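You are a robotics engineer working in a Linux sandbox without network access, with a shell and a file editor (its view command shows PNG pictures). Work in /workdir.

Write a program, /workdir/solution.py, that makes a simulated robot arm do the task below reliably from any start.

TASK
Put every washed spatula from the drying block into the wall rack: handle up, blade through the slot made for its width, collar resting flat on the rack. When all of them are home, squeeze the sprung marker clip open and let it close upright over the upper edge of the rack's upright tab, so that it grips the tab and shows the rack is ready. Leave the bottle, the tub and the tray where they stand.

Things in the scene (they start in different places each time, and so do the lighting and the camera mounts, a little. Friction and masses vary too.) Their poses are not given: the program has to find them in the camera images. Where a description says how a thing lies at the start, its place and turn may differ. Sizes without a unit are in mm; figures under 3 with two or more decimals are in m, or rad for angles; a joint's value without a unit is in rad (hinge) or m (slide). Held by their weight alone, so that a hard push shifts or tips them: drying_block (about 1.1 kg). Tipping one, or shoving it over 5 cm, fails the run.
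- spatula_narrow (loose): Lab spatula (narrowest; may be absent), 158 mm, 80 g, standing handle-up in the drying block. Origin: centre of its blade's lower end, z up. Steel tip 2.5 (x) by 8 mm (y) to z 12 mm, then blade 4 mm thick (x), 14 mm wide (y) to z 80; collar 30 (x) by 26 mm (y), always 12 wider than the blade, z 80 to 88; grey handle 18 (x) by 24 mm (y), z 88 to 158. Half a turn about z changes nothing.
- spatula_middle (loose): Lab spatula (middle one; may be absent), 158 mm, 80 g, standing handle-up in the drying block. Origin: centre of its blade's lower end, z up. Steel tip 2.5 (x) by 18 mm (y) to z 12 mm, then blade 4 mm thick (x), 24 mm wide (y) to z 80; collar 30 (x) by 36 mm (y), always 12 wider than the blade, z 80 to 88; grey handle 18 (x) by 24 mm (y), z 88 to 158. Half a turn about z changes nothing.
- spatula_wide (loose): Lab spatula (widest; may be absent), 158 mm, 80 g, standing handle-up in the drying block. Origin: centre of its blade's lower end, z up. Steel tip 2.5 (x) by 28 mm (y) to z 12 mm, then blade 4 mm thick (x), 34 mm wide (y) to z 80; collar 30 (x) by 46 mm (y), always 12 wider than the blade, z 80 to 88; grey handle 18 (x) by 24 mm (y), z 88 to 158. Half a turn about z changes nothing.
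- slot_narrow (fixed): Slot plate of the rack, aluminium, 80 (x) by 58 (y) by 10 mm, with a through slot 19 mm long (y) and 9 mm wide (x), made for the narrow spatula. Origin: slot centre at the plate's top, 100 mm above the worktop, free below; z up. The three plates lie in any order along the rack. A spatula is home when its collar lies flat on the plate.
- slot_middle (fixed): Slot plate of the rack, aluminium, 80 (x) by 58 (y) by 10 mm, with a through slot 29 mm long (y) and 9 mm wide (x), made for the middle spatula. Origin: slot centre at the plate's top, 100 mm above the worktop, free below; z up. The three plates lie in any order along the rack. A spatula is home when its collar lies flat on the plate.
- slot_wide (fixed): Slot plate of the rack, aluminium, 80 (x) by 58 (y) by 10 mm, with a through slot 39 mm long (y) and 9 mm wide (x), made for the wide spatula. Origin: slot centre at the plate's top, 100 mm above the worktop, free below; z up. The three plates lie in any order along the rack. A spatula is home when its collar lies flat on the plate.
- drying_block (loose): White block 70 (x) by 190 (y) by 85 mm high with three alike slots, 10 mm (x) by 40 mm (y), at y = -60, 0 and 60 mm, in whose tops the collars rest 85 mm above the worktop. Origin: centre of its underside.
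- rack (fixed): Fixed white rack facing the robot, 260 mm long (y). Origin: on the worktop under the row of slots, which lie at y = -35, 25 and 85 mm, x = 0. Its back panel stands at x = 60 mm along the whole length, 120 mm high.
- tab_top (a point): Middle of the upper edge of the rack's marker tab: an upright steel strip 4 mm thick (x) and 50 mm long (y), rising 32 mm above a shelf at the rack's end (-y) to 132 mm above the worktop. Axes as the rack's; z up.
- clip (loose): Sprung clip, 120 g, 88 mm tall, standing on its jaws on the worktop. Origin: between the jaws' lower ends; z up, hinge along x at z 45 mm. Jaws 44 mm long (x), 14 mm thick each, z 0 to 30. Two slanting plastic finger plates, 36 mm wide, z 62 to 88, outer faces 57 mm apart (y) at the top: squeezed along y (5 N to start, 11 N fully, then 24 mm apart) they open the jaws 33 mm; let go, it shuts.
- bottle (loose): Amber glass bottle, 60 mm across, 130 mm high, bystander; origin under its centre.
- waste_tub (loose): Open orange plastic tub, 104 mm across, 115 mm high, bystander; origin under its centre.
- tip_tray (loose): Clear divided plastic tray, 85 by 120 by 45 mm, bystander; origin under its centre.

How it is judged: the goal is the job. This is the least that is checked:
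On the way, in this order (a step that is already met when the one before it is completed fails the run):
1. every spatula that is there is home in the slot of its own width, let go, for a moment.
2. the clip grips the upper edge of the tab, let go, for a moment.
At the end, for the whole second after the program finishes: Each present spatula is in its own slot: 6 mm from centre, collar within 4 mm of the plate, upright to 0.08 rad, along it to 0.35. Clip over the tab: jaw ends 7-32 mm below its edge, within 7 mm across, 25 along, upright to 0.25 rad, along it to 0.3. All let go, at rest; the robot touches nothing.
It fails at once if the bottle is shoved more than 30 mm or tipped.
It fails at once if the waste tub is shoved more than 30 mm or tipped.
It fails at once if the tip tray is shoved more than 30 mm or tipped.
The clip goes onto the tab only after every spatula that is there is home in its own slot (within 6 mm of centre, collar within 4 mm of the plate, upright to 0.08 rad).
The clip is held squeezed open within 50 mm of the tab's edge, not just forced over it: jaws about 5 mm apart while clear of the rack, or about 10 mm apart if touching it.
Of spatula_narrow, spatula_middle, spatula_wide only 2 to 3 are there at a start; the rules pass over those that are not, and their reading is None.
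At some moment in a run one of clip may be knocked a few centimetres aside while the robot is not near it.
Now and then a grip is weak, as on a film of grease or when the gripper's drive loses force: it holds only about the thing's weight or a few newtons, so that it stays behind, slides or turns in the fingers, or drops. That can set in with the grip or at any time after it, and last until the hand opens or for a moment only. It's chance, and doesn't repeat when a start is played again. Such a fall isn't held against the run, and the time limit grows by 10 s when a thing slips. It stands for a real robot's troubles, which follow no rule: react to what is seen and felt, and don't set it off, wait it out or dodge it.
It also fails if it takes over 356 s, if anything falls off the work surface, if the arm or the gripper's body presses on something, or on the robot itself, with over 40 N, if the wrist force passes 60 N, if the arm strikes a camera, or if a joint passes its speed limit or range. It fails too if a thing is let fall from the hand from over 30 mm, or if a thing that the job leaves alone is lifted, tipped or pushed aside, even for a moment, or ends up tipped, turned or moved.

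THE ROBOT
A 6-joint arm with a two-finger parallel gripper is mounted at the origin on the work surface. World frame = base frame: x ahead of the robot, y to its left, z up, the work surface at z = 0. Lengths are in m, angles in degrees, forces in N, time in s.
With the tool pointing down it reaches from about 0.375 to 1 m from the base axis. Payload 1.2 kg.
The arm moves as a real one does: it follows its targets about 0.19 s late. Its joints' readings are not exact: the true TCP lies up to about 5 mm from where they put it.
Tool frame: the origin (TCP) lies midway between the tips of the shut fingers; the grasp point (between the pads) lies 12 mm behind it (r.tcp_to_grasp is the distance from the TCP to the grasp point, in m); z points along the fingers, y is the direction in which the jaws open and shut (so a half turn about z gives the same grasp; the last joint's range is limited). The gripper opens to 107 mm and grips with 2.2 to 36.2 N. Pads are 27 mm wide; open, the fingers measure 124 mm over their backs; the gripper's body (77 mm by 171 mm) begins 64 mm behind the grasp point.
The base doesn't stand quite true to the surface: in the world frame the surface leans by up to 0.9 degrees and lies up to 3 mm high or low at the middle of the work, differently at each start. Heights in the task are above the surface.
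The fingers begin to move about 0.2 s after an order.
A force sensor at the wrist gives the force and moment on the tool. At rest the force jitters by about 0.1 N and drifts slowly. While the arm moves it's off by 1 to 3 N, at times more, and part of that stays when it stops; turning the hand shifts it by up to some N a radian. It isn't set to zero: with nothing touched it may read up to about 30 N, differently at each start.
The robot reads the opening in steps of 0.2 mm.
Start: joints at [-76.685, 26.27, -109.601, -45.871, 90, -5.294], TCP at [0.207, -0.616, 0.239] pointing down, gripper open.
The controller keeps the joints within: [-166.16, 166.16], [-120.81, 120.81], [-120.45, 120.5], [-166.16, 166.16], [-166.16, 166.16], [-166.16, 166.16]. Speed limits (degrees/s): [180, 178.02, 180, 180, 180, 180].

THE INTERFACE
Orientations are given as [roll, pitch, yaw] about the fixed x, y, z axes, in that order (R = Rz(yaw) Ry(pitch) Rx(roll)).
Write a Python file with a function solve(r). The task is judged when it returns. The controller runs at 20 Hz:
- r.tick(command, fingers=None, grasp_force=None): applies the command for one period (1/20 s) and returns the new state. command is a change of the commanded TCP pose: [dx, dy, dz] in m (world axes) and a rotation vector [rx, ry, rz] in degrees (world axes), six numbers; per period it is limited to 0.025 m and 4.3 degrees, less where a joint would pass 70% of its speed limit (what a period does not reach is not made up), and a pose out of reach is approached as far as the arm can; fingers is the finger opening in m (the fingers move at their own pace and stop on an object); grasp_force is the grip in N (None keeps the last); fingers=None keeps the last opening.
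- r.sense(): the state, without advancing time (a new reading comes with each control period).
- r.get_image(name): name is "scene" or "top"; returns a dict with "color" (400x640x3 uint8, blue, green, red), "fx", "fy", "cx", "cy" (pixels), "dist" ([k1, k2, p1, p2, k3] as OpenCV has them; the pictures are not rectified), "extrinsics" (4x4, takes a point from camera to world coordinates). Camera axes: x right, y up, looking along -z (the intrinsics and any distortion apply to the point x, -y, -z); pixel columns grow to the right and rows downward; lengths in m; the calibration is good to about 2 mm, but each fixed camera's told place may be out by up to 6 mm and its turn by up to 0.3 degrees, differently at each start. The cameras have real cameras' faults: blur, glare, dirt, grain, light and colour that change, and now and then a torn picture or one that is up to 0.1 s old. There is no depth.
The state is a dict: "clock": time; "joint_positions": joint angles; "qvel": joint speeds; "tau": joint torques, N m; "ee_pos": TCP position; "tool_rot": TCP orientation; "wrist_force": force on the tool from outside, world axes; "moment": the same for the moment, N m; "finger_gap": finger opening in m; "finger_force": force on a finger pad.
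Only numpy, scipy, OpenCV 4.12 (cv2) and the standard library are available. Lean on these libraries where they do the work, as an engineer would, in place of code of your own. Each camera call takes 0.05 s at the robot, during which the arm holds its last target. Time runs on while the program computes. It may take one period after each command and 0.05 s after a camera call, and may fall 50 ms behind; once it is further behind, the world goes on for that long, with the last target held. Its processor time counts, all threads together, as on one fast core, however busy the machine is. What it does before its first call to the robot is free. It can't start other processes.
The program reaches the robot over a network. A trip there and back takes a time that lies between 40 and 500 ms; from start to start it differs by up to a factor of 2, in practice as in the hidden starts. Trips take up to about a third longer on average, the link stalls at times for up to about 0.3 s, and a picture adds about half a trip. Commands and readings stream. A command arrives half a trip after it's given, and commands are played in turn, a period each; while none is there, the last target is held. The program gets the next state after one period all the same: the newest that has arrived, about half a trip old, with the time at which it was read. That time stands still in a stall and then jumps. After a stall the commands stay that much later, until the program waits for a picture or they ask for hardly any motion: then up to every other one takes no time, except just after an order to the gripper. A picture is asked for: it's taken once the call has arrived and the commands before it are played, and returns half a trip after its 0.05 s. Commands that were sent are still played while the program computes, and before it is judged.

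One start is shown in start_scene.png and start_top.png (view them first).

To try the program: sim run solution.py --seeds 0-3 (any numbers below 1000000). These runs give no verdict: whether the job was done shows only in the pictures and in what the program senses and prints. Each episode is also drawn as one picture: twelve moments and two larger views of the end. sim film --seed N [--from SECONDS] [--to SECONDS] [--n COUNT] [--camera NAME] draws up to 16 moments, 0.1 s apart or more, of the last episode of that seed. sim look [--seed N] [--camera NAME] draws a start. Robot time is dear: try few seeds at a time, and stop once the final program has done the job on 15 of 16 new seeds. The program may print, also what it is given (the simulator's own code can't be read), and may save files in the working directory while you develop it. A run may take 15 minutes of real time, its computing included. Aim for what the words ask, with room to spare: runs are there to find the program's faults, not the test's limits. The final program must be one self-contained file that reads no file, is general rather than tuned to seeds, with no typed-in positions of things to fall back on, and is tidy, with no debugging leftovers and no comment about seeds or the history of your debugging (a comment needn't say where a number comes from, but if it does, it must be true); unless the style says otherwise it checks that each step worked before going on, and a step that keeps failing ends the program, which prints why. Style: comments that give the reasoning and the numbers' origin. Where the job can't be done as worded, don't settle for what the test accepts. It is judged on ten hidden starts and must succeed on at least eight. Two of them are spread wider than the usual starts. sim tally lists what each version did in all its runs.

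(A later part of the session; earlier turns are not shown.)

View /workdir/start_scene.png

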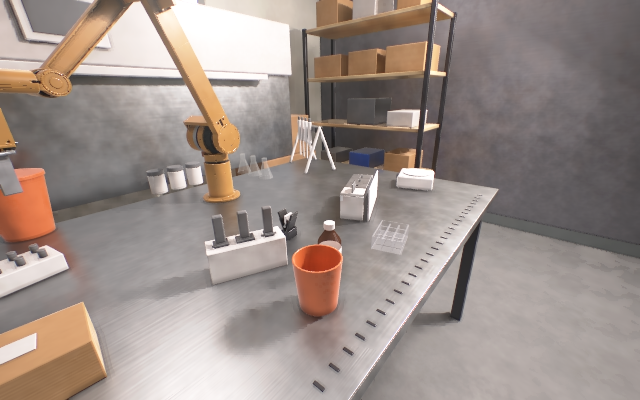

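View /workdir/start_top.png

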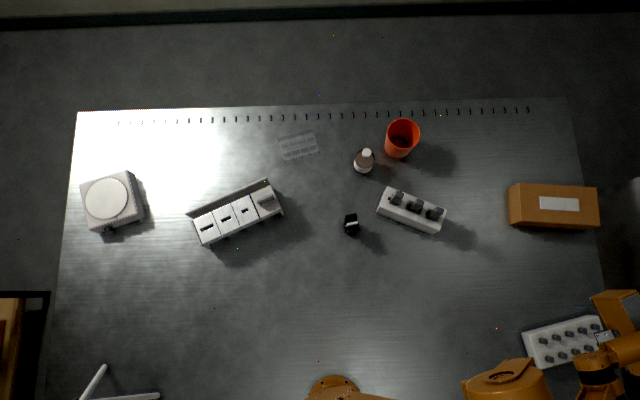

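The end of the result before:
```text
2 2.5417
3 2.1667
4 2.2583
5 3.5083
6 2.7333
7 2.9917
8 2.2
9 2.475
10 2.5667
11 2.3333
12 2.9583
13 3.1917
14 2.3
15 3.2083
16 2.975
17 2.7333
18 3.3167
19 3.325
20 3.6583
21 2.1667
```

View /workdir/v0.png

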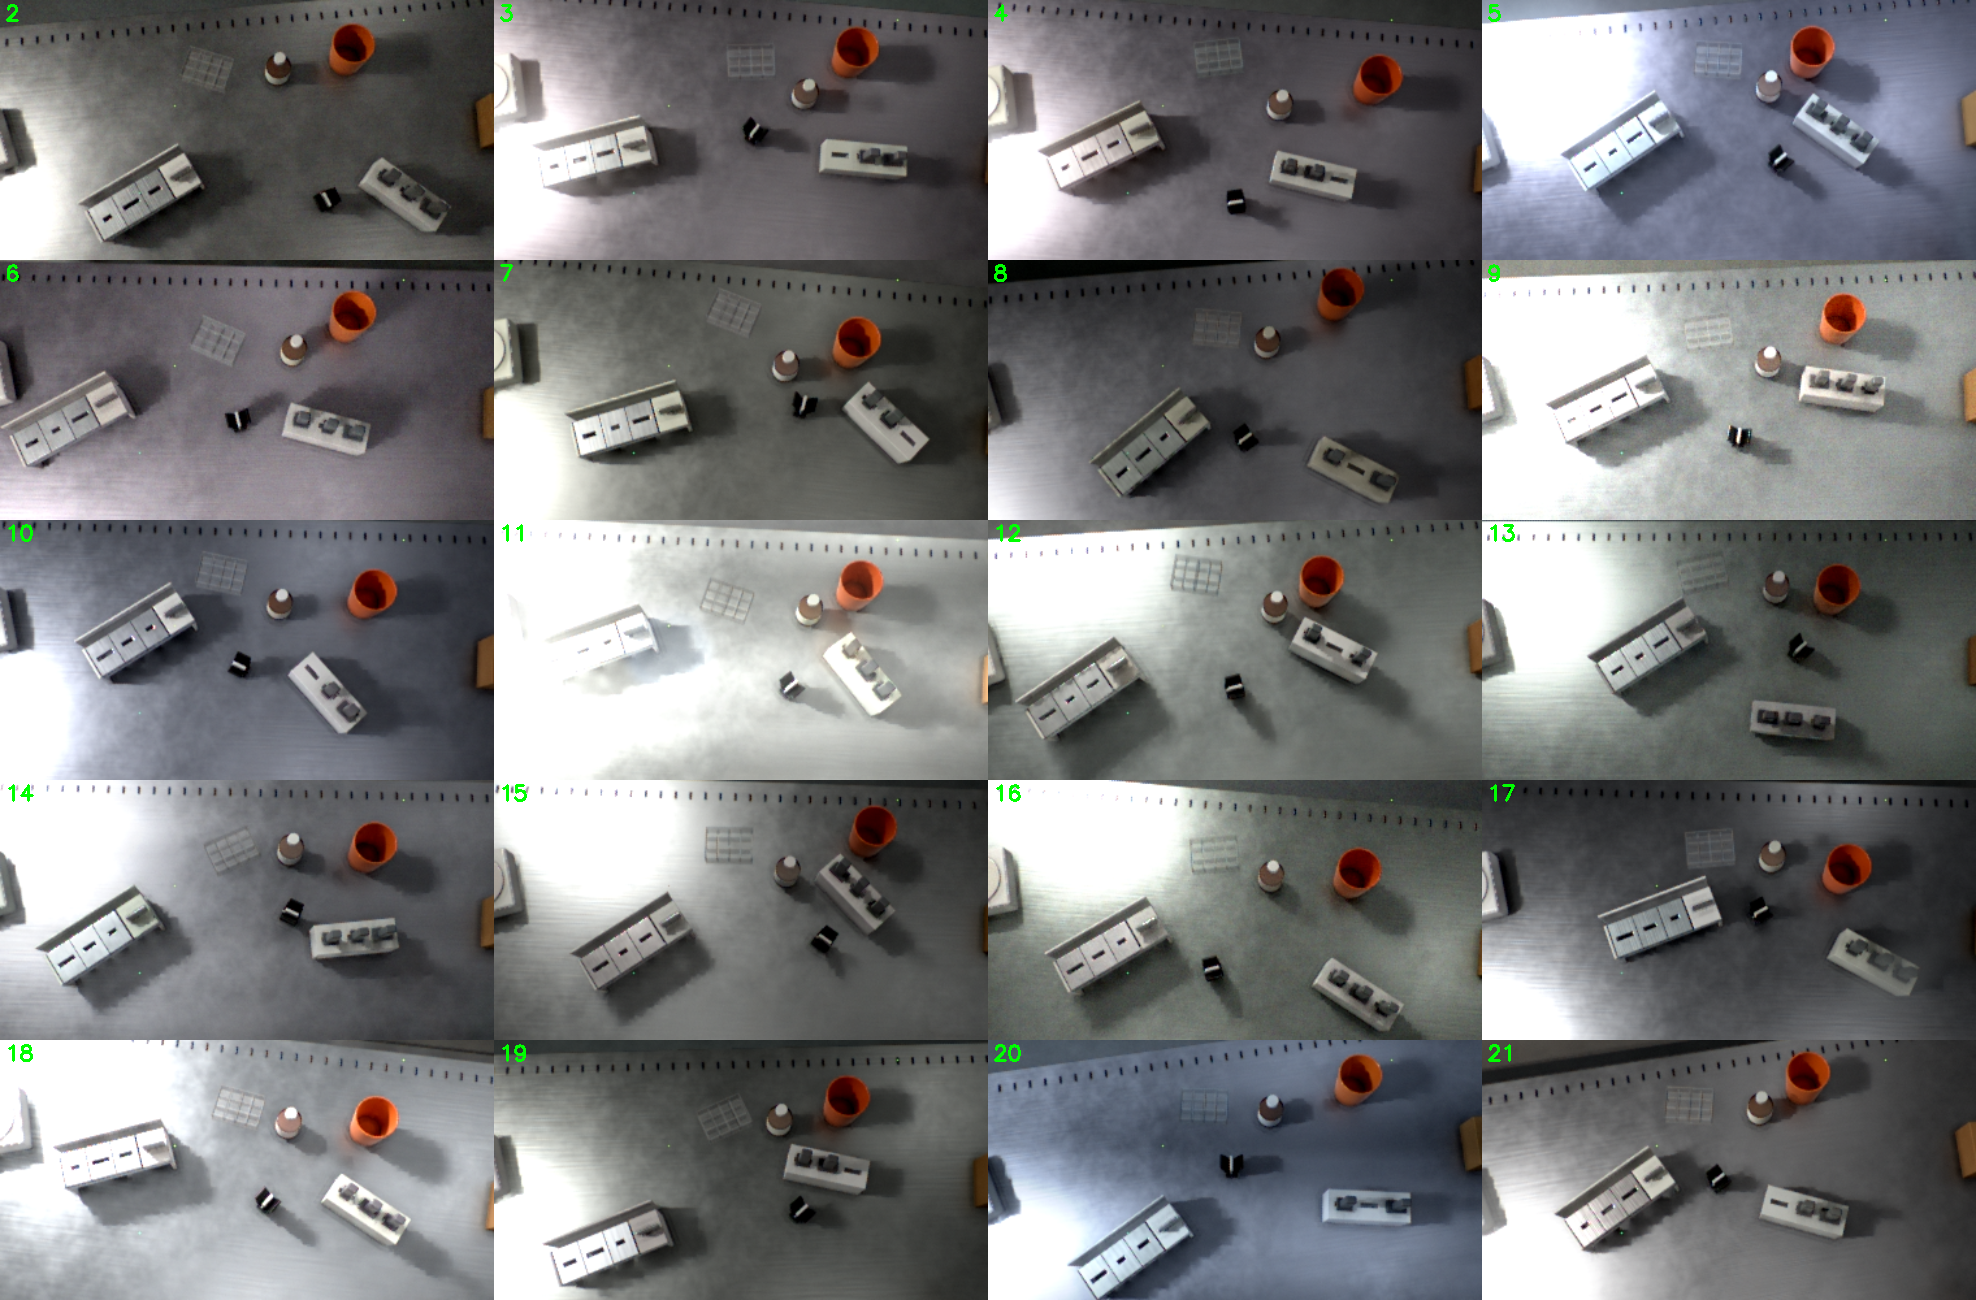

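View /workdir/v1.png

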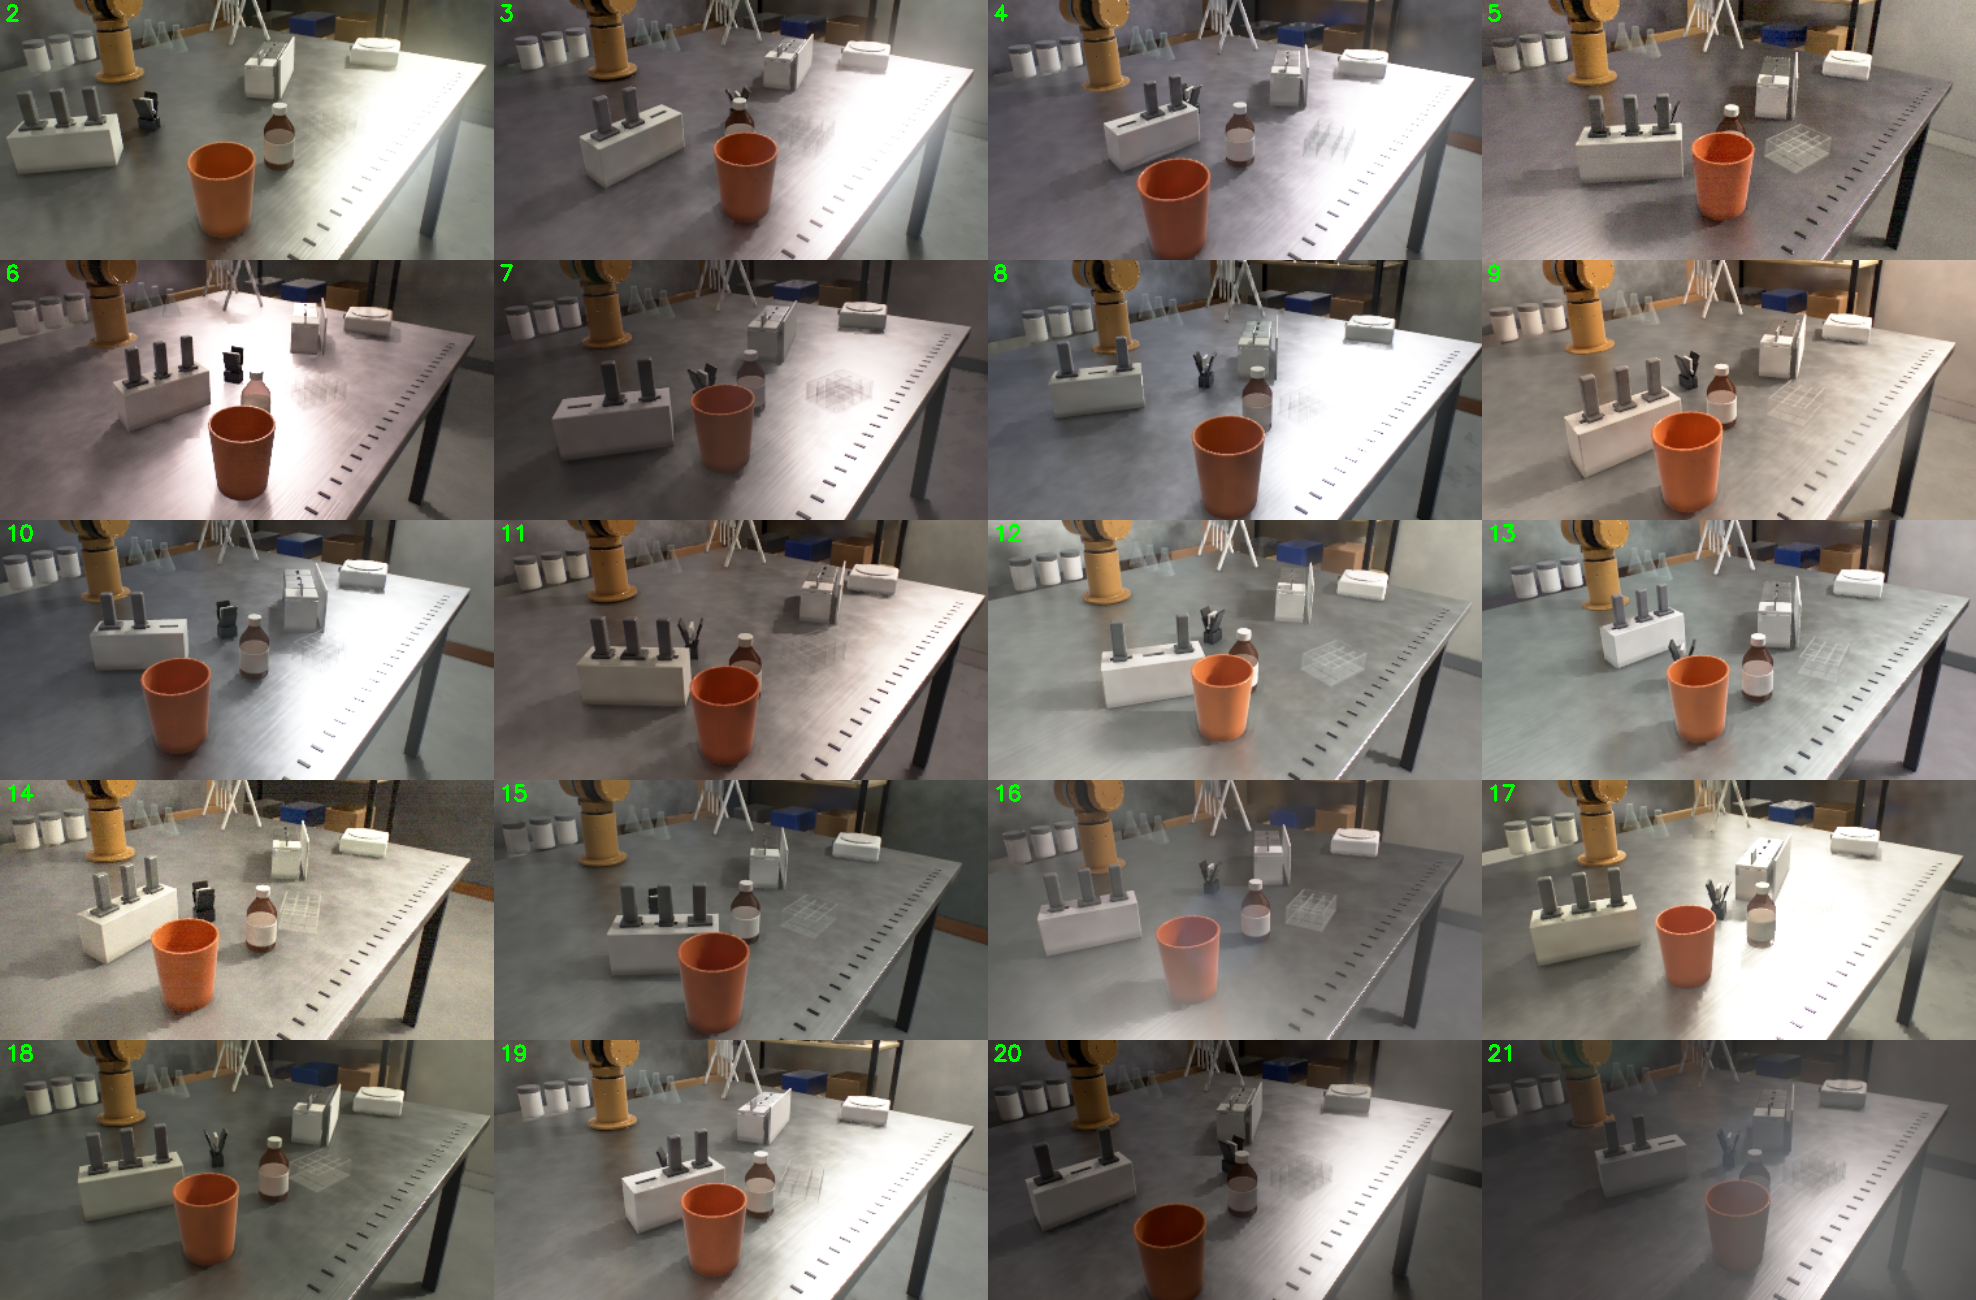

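```bash
cd /workdir; cat > dev.py <<'E'
import pickle,cv2,numpy as np
def load(i):
    return pickle.load(open('data/s%d.pkl'%i,'rb'))
def proj(c,P):
    E=np.linalg.inv(c['extrinsics']); q=P@E[:3,:3].T+E[:3,3]
    x=q[...,0]/-q[...,2]; y=q[...,1]/q[...,2]
    k1,k2,p1,p2,k3=c['dist']; r2=x*x+y*y; f=1+r2*(k1+r2*(k2+r2*k3))
    return np.stack([c['fx']*(x*f+2*p1*x*y+p2*(r2+2*x*x))+c['cx'],c['fy']*(y*f+p1*(r2+2*y*y)+2*p2*x*y)+c['cy']],-1)
def ortho(c,img,z,x0,x1,y0,y1,s):
    X,Y=np.meshgrid(np.arange(x1,x0,-s),np.arange(y1,y0,-s),indexing='ij')
    uv=proj(c,np.stack([X,Y,X*0+z],-1)).astype(np.float32)
    return cv2.remap(img,uv[...,0],uv[...,1],cv2.INTER_CUBIC)
E
python3 - <<'E'
from dev import *
R=[]
for i in (11,9,13,8):
    d=load(i); t=np.mean([x['color'] for x in d['top']],0).astype(np.uint8)
    R.append(ortho(d['top'][0],t,.1,.35,.75,-.45,.5,.001))
d=load(11)
cv2.imwrite('v0.png',np.vstack([np.hstack(R[:2]),np.hstack(R[2:])]))
cv2.imwrite('v1.png',np.vstack([np.hstack([cv2.resize((255*(d['top'][k+j]['color'][150:240,150:280]/255.)**4).astype(np.uint8),None,fx=6,fy=6,interpolation=0) for j in (0,1)]) for k in (0,2)]))
for i in range(22):
    d=load(i); print(i,[round(x['color'].mean(),1) for x in d['top']],d['top'][0]['extrinsics'][:3,3].round(2),d['scene'][0]['extrinsics'][:3,3].round(2))
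E
```

View /workdir/v0.png

View /workdir/v1.png

```text
0 [np.float64(80.4), np.float64(79.0), np.float64(85.2), np.float64(90.7), np.float64(80.4), np.float64(79.2)] [ 0.32 -0.    1.22] [ 1.08 -0.59  0.42]
1 [np.float64(117.0), np.float64(106.1), np.float64(106.1), np.float64(106.1), np.float64(106.1), np.float64(94.5)] [0.32 0.02 1.24] [ 1.09 -0.6   0.38]
2 [np.float64(71.5), np.float64(77.8), np.float64(78.6), np.float64(78.1)] [0.31 0.02 1.24] [ 1.1  -0.58  0.41]
3 [np.float64(96.1), np.float64(84.8), np.float64(84.7), np.float64(88.9)] [0.31 0.01 1.23] [ 1.09 -0.59  0.42]
4 [np.float64(77.5), np.float64(77.8), np.float64(74.1), np.float64(83.7)] [0.32 0.01 1.24] [ 1.1  -0.57  0.41]
5 [np.float64(86.7), np.float64(112.0), np.float64(112.0), np.float64(112.0)] [0.31 0.01 1.23] [ 1.09 -0.6   0.4 ]
6 [np.float64(104.4), np.float64(101.6), np.float64(100.7), np.float64(108.2)] [0.35 0.   1.23] [ 1.09 -0.59  0.41]
7 [np.float64(85.4), np.float64(103.6), np.float64(85.4), np.float64(81.5)] [ 0.29 -0.01  1.22] [ 1.07 -0.61  0.39]
8 [np.float64(47.1), np.float64(60.6), np.float64(65.9), np.float64(53.3)] [0.34 0.03 1.23] [ 1.12 -0.58  0.39]
9 [np.float64(132.3), np.float64(144.5), np.float64(144.4), np.float64(144.4)] [0.33 0.02 1.24] [ 1.09 -0.57  0.4 ]
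10 [np.float64(92.3), np.float64(92.3), np.float64(92.1), np.float64(92.4)] [0.35 0.   1.25] [ 1.09 -0.58  0.4 ]
11 [np.float64(167.3), np.float64(170.6), np.float64(167.7), np.float64(158.0)] [0.3  0.02 1.24] [ 1.07 -0.57  0.41]
12 [np.float64(112.4), np.float64(86.6), np.float64(86.6), np.float64(93.8)] [0.31 0.03 1.23] [ 1.08 -0.57  0.43]
13 [np.float64(87.5), np.float64(79.0), np.float64(66.6), np.float64(66.6)] [0.35 0.01 1.24] [ 1.11 -0.58  0.41]
14 [np.float64(91.6), np.float64(93.2), np.float64(94.1), np.float64(98.0)] [0.33 0.02 1.23] [ 1.1  -0.59  0.41]
15 [np.float64(68.0), np.float64(74.6), np.float64(69.0), np.float64(68.0)] [0.31 0.01 1.24] [ 1.08 -0.61  0.39]
16 [np.float64(72.7), np.float64(104.7), np.float64(79.0), np.float64(91.7)] [0.32 0.   1.24] [ 1.11 -0.58  0.4 ]
17 [np.float64(83.1), np.float64(70.3), np.float64(70.1), np.float64(77.2)] [0.34 0.01 1.23] [ 1.09 -0.6   0.41]
18 [np.float64(135.1), np.float64(135.1), np.float64(135.1), np.float64(144.6)] [ 0.31 -0.    1.24] [ 1.09 -0.58  0.4 ]
19 [np.float64(93.3), np.float64(75.3), np.float64(75.3), np.float64(75.3)] [0.33 0.   1.23] [ 1.11 -0.59  0.4 ]
20 [np.float64(88.3), np.float64(84.1), np.float64(85.3), np.float64(88.2)] [0.33 0.05 1.24] [ 1.09 -0.59  0.44]
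21 [np.float64(89.1), np.float64(96.6), np.float64(88.9), np.float64(102.7)] [0.35 0.04 1.23] [ 1.09 -0.6   0.43]
```

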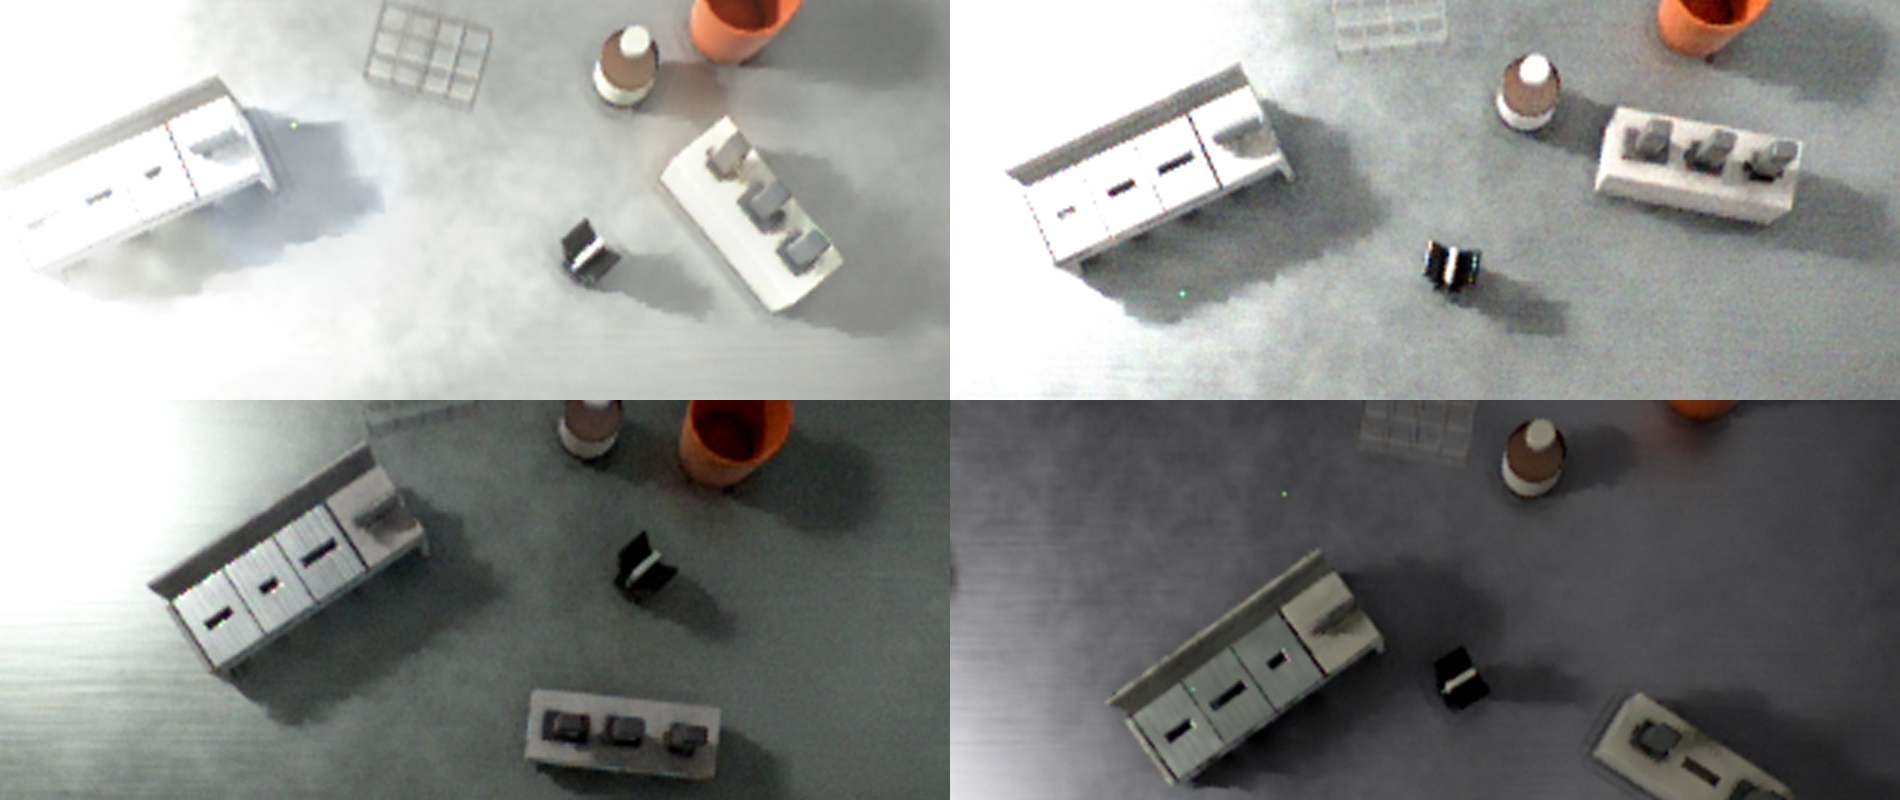

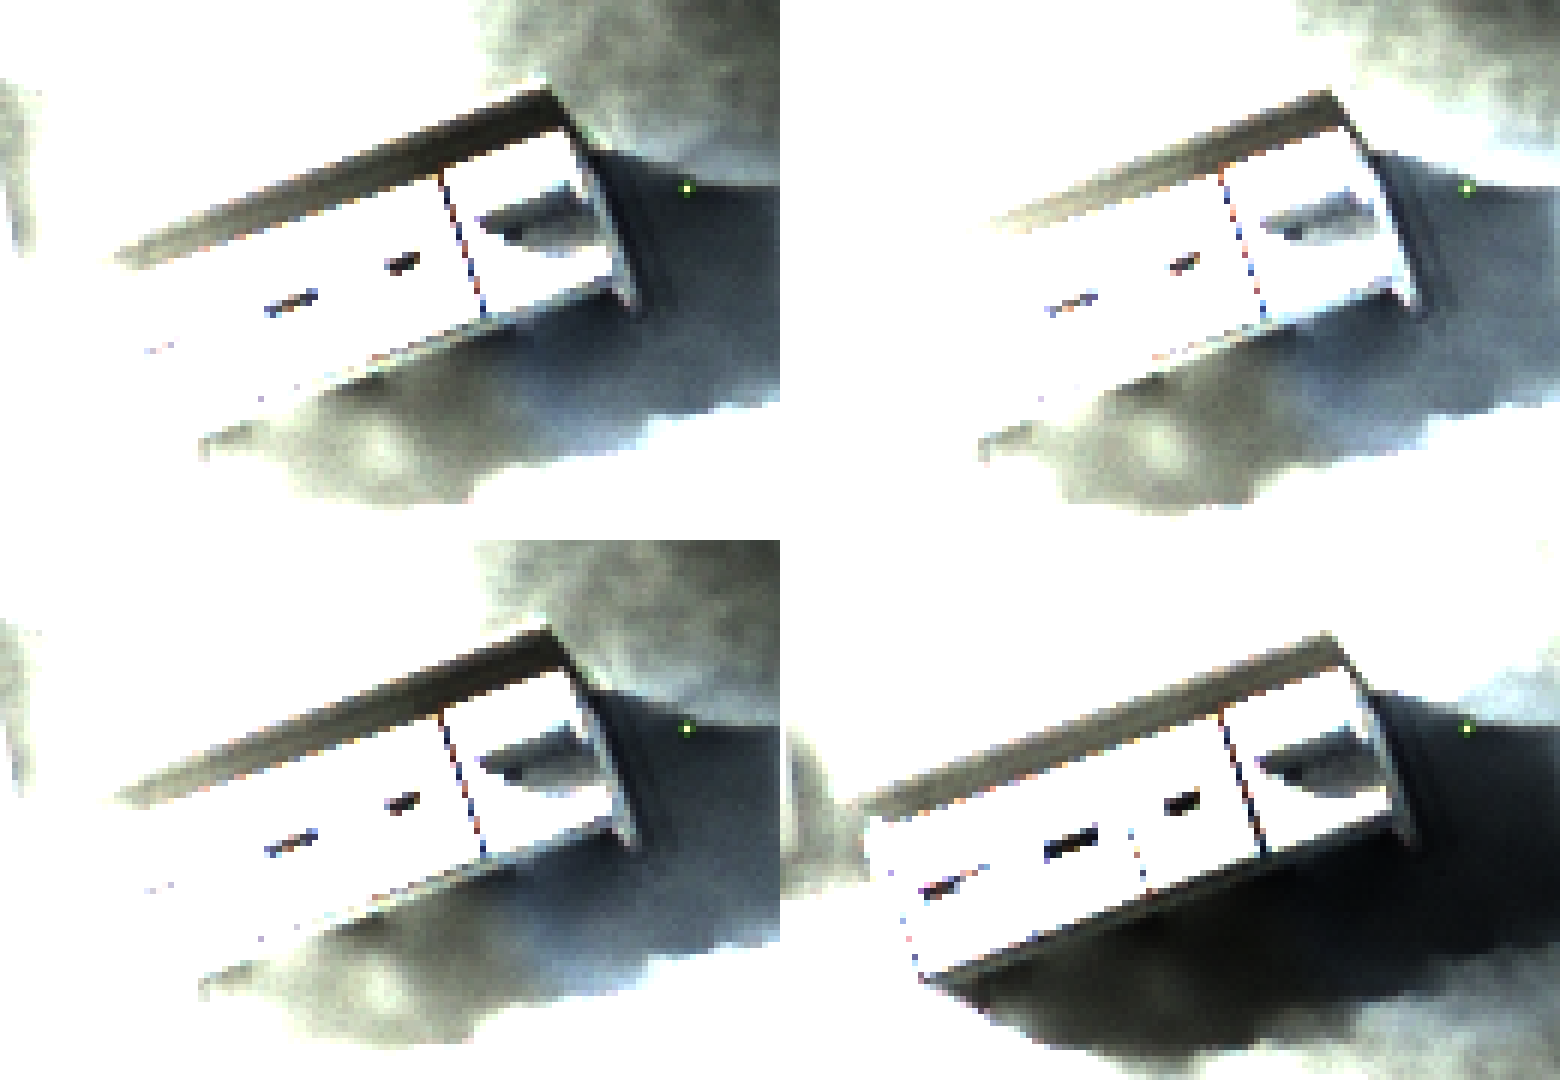

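```bash
cd /workdir; cat > c1.py <<'E'
from dev import *
import time
S=.002
def grid(z):
    X,Y=np.meshgrid(np.arange(.2,1.0,S),np.arange(-.62,.62,S),indexing='ij'); return np.stack([X,Y,X*0+z],-1)
def dog(a,s1,s2): return cv2.GaussianBlur(a,(0,0),s1)-cv2.GaussianBlur(a,(0,0),s2)
def search(c,g,z,rects,yaws,half,s2):
    P=grid(z); uv=proj(c,P).astype(np.float32); o=cv2.remap(g,uv[...,0],uv[...,1],1,borderMode=1)
    f=dog(o,.8,s2); f/=np.sqrt(cv2.GaussianBlur(f*f,(0,0),10))+.02
    n=int(half/S); X,Y=np.meshgrid(np.arange(-n,n+1)*S,np.arange(-n,n+1)*S,indexing='ij')
    best=[]
    for a in np.radians(yaws):
        x=X*np.cos(a)+Y*np.sin(a); y=-X*np.sin(a)+Y*np.cos(a); T=np.zeros_like(X,np.float32)
        for cx,cy,w,h,v in rects:
            m=np.clip((w/2-abs(x*1e3-cx))/2+.5,0,1)*np.clip((h/2-abs(y*1e3-cy))/2+.5,0,1); T+=(v-T)*m
        T=dog(T,1.,s2); T/=np.linalg.norm(T)
        r=cv2.matchTemplate(f,T,cv2.TM_CCORR); i,j=np.unravel_index(r.argmax(),r.shape)
        best.append((r[i,j],*P[i+n,j+n,:2],a))
    best.sort(reverse=True); b=best[0]
    sec=[x for x in best if np.hypot(x[1]-b[1],x[2]-b[2])>.03]
    return b,sec[0][0] if sec else 0
RK=[(0,0,130,290,.7),(50,0,20,260,.4)]+[(0,y,80,58,1) for y in(-95,-35,25,85)]+[(0,y,9,29,0) for y in(-35,25,85)]+[(0,y,80,2,.1) for y in(-65,-5,55)]
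RK=[(a,b,c,d,e-.7) for a,b,c,d,e in RK]
BK=[(0,0,70,190,.6)]+[(0,y,26,36,-.3) for y in(-60,0,60)]
CK=[(0,0,42,54,-1),(0,0,36,9,.5)]
def crop(c,img,p,z,hx,hy,s):
    x,y=np.meshgrid(np.arange(hx,-hx,-s),np.arange(hy,-hy,-s),indexing='ij'); a=p[2]
    uv=proj(c,np.stack([p[0]+x*np.cos(a)-y*np.sin(a),p[1]+x*np.sin(a)+y*np.cos(a),x*0+z],-1)).astype(np.float32)
    return cv2.remap(img,uv[...,0],uv[...,1],cv2.INTER_CUBIC)
if __name__=='__main__':
  A=[];res={}
  for i in range(22):
    d=load(i); c=d['top'][0]; t=np.mean([x['color'] for x in d['top']],0).astype(np.float32); g=np.log(t.mean(2)+10)
    t0=time.time()
    r,r2=search(c,g,.1,RK,np.arange(-40,81,3),.16,4); b,b2=search(c,g,.085,BK,np.arange(-90,90,4),.13,8); k,k2=search(c,g,.07,CK,np.arange(-90,90,10),.06,8)
    print(i,np.round(r,3),round(r2,1),np.round(b,3),round(b2,1),np.round(k,3),round(k2,1),round(time.time()-t0,2))
    res[i]=(r[1:],b[1:],k[1:])
    A.append(np.hstack([crop(c,t,r[1:],.1,.08,.15,.001),crop(c,t,b[1:],.085,.08,.11,.001),crop(c,t,k[1:],.07,.08,.06,.001)]))
  pickle.dump(res,open('coarse.pkl','wb'))
  A+=[np.mean(A,0)]*2
  cv2.imwrite('v0.png',np.vstack([np.hstack(A[i:i+3]) for i in range(0,24,3)]))
  cv2.imwrite('v1.png',cv2.resize(A[-1],None,fx=3,fy=3))
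E
python3 c1.py
```

View /workdir/v0.png

View /workdir/v1.png

```text
0 [54.911  0.468  0.38   0.349] 27.9 [42.197  0.484 -0.34  -1.082] 33.7 [31.643  0.508 -0.1   -0.175] 17.5 0.31
1 [47.171  0.544  0.35   0.454] 33.5 [48.039  0.572 -0.266 -0.524] 37.6 [32.345  0.436 -0.072  0.873] 18.2 0.3
2 [57.893  0.452  0.266  0.454] 26.7 [46.087  0.406 -0.342 -0.733] 37.7 [33.796  0.41  -0.16   0.349] 18.1 0.29
3 [52.832  0.468  0.372  0.349] 40.0 [ 5.1149e+01  5.2600e-01 -2.5800e-01 -3.5000e-02] 38.7 [ 3.1123e+01  5.6800e-01  4.0000e-03 -5.2400e-01] 18.2 0.29
4 [56.057  0.508  0.338  0.559] 42.0 [51.286  0.496 -0.162 -0.175] 37.7 [ 3.4967e+01  4.1800e-01  1.2000e-02 -1.3960e+00] 18.6 0.29
5 [55.595  0.564  0.26   0.506] 23.7 [41.473  0.556 -0.242 -0.733] 34.3 [29.064  0.5   -0.098 -1.047] 19.2 0.27
6 [50.989  0.498  0.418  0.559] 33.6 [48.548  0.506 -0.178 -0.244] 32.2 [3.1386e+01 5.2200e-01 2.8000e-02 1.7500e-01] 19.2 0.28
7 [58.155  0.472  0.284  0.401] 27.1 [46.443  0.542 -0.31  -0.663] 36.5 [29.105  0.564 -0.116 -0.175] 18.9 0.29
8 [55.098  0.47   0.2    0.611] 24.4 [45.071  0.378 -0.252 -0.593] 34.6 [ 3.4498e+01  4.7400e-01 -1.0000e-02 -1.0470e+00] 17.6 0.29
9 [48.812  0.574  0.304  0.401] 32.2 [42.835  0.594 -0.256 -0.175] 36.0 [27.22   0.486  0.    -0.175] 16.5 0.27
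10 [52.037  0.59   0.266  0.611] 29.3 [48.531  0.47  -0.186 -0.803] 33.8 [3.2816e+01 5.3000e-01 2.0000e-02 1.2220e+00] 19.7 0.27
11 [33.509  0.564  0.378  0.401] 30.9 [37.718  0.542 -0.262 -0.873] 27.8 [30.524  0.502 -0.09  -0.873] 16.6 0.27
12 [48.189  0.506  0.372  0.559] 26.0 [45.722  0.57  -0.22  -0.593] 33.2 [ 3.2257e+01  4.9800e-01  2.2000e-02 -1.3960e+00] 18.7 0.27
13 [57.626  0.58   0.21   0.559] 30.9 [52.267  0.416 -0.126 -0.105] 35.4 [30.424  0.59  -0.148 -0.873] 21.1 0.28
14 [59.806  0.484  0.348  0.611] 28.9 [50.465  0.506 -0.24   0.105] 38.0 [32.675  0.564 -0.092  1.222] 20.4 0.28
15 [60.351  0.474  0.28   0.611] 27.9 [44.169  0.626 -0.24  -0.803] 33.6 [34.323  0.51  -0.164  1.047] 16.6 0.3
16 [54.787  0.472  0.31   0.611] 29.5 [46.202  0.422 -0.272 -0.524] 35.9 [31.702  0.452  0.068 -1.222] 19.5 0.3
17 [54.407  0.534  0.196  0.401] 28.4 [45.108  0.462 -0.3   -0.454] 34.6 [30.223  0.576 -0.034 -1.047] 20.2 0.31
18 [49.271  0.55   0.352  0.401] 32.6 [50.273  0.506 -0.256 -0.454] 33.5 [ 2.8401e+01  4.9600e-01 -2.2000e-02 -6.9800e-01] 18.0 0.29
19 [58.414  0.42   0.318  0.349] 28.2 [46.745  0.6   -0.192 -0.244] 37.9 [32.321  0.498 -0.126 -0.873] 20.3 0.28
20 [58.11   0.416  0.262  0.506] 28.4 [45.691  0.444 -0.296 -0.175] 39.5 [ 3.0115e+01  5.9200e-01  6.0000e-03 -1.7500e-01] 18.4 0.28
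21 [52.977  0.566  0.272  0.454] 33.3 [50.633  0.482 -0.15  -0.454] 38.1 [33.091  0.59   0.036 -1.047] 19.6 0.29
[ WARN:0@6.570] global loadsave.cpp:1063 imwrite_ Unsupported depth image for selected encoder is fallbacked to CV_8U.
```

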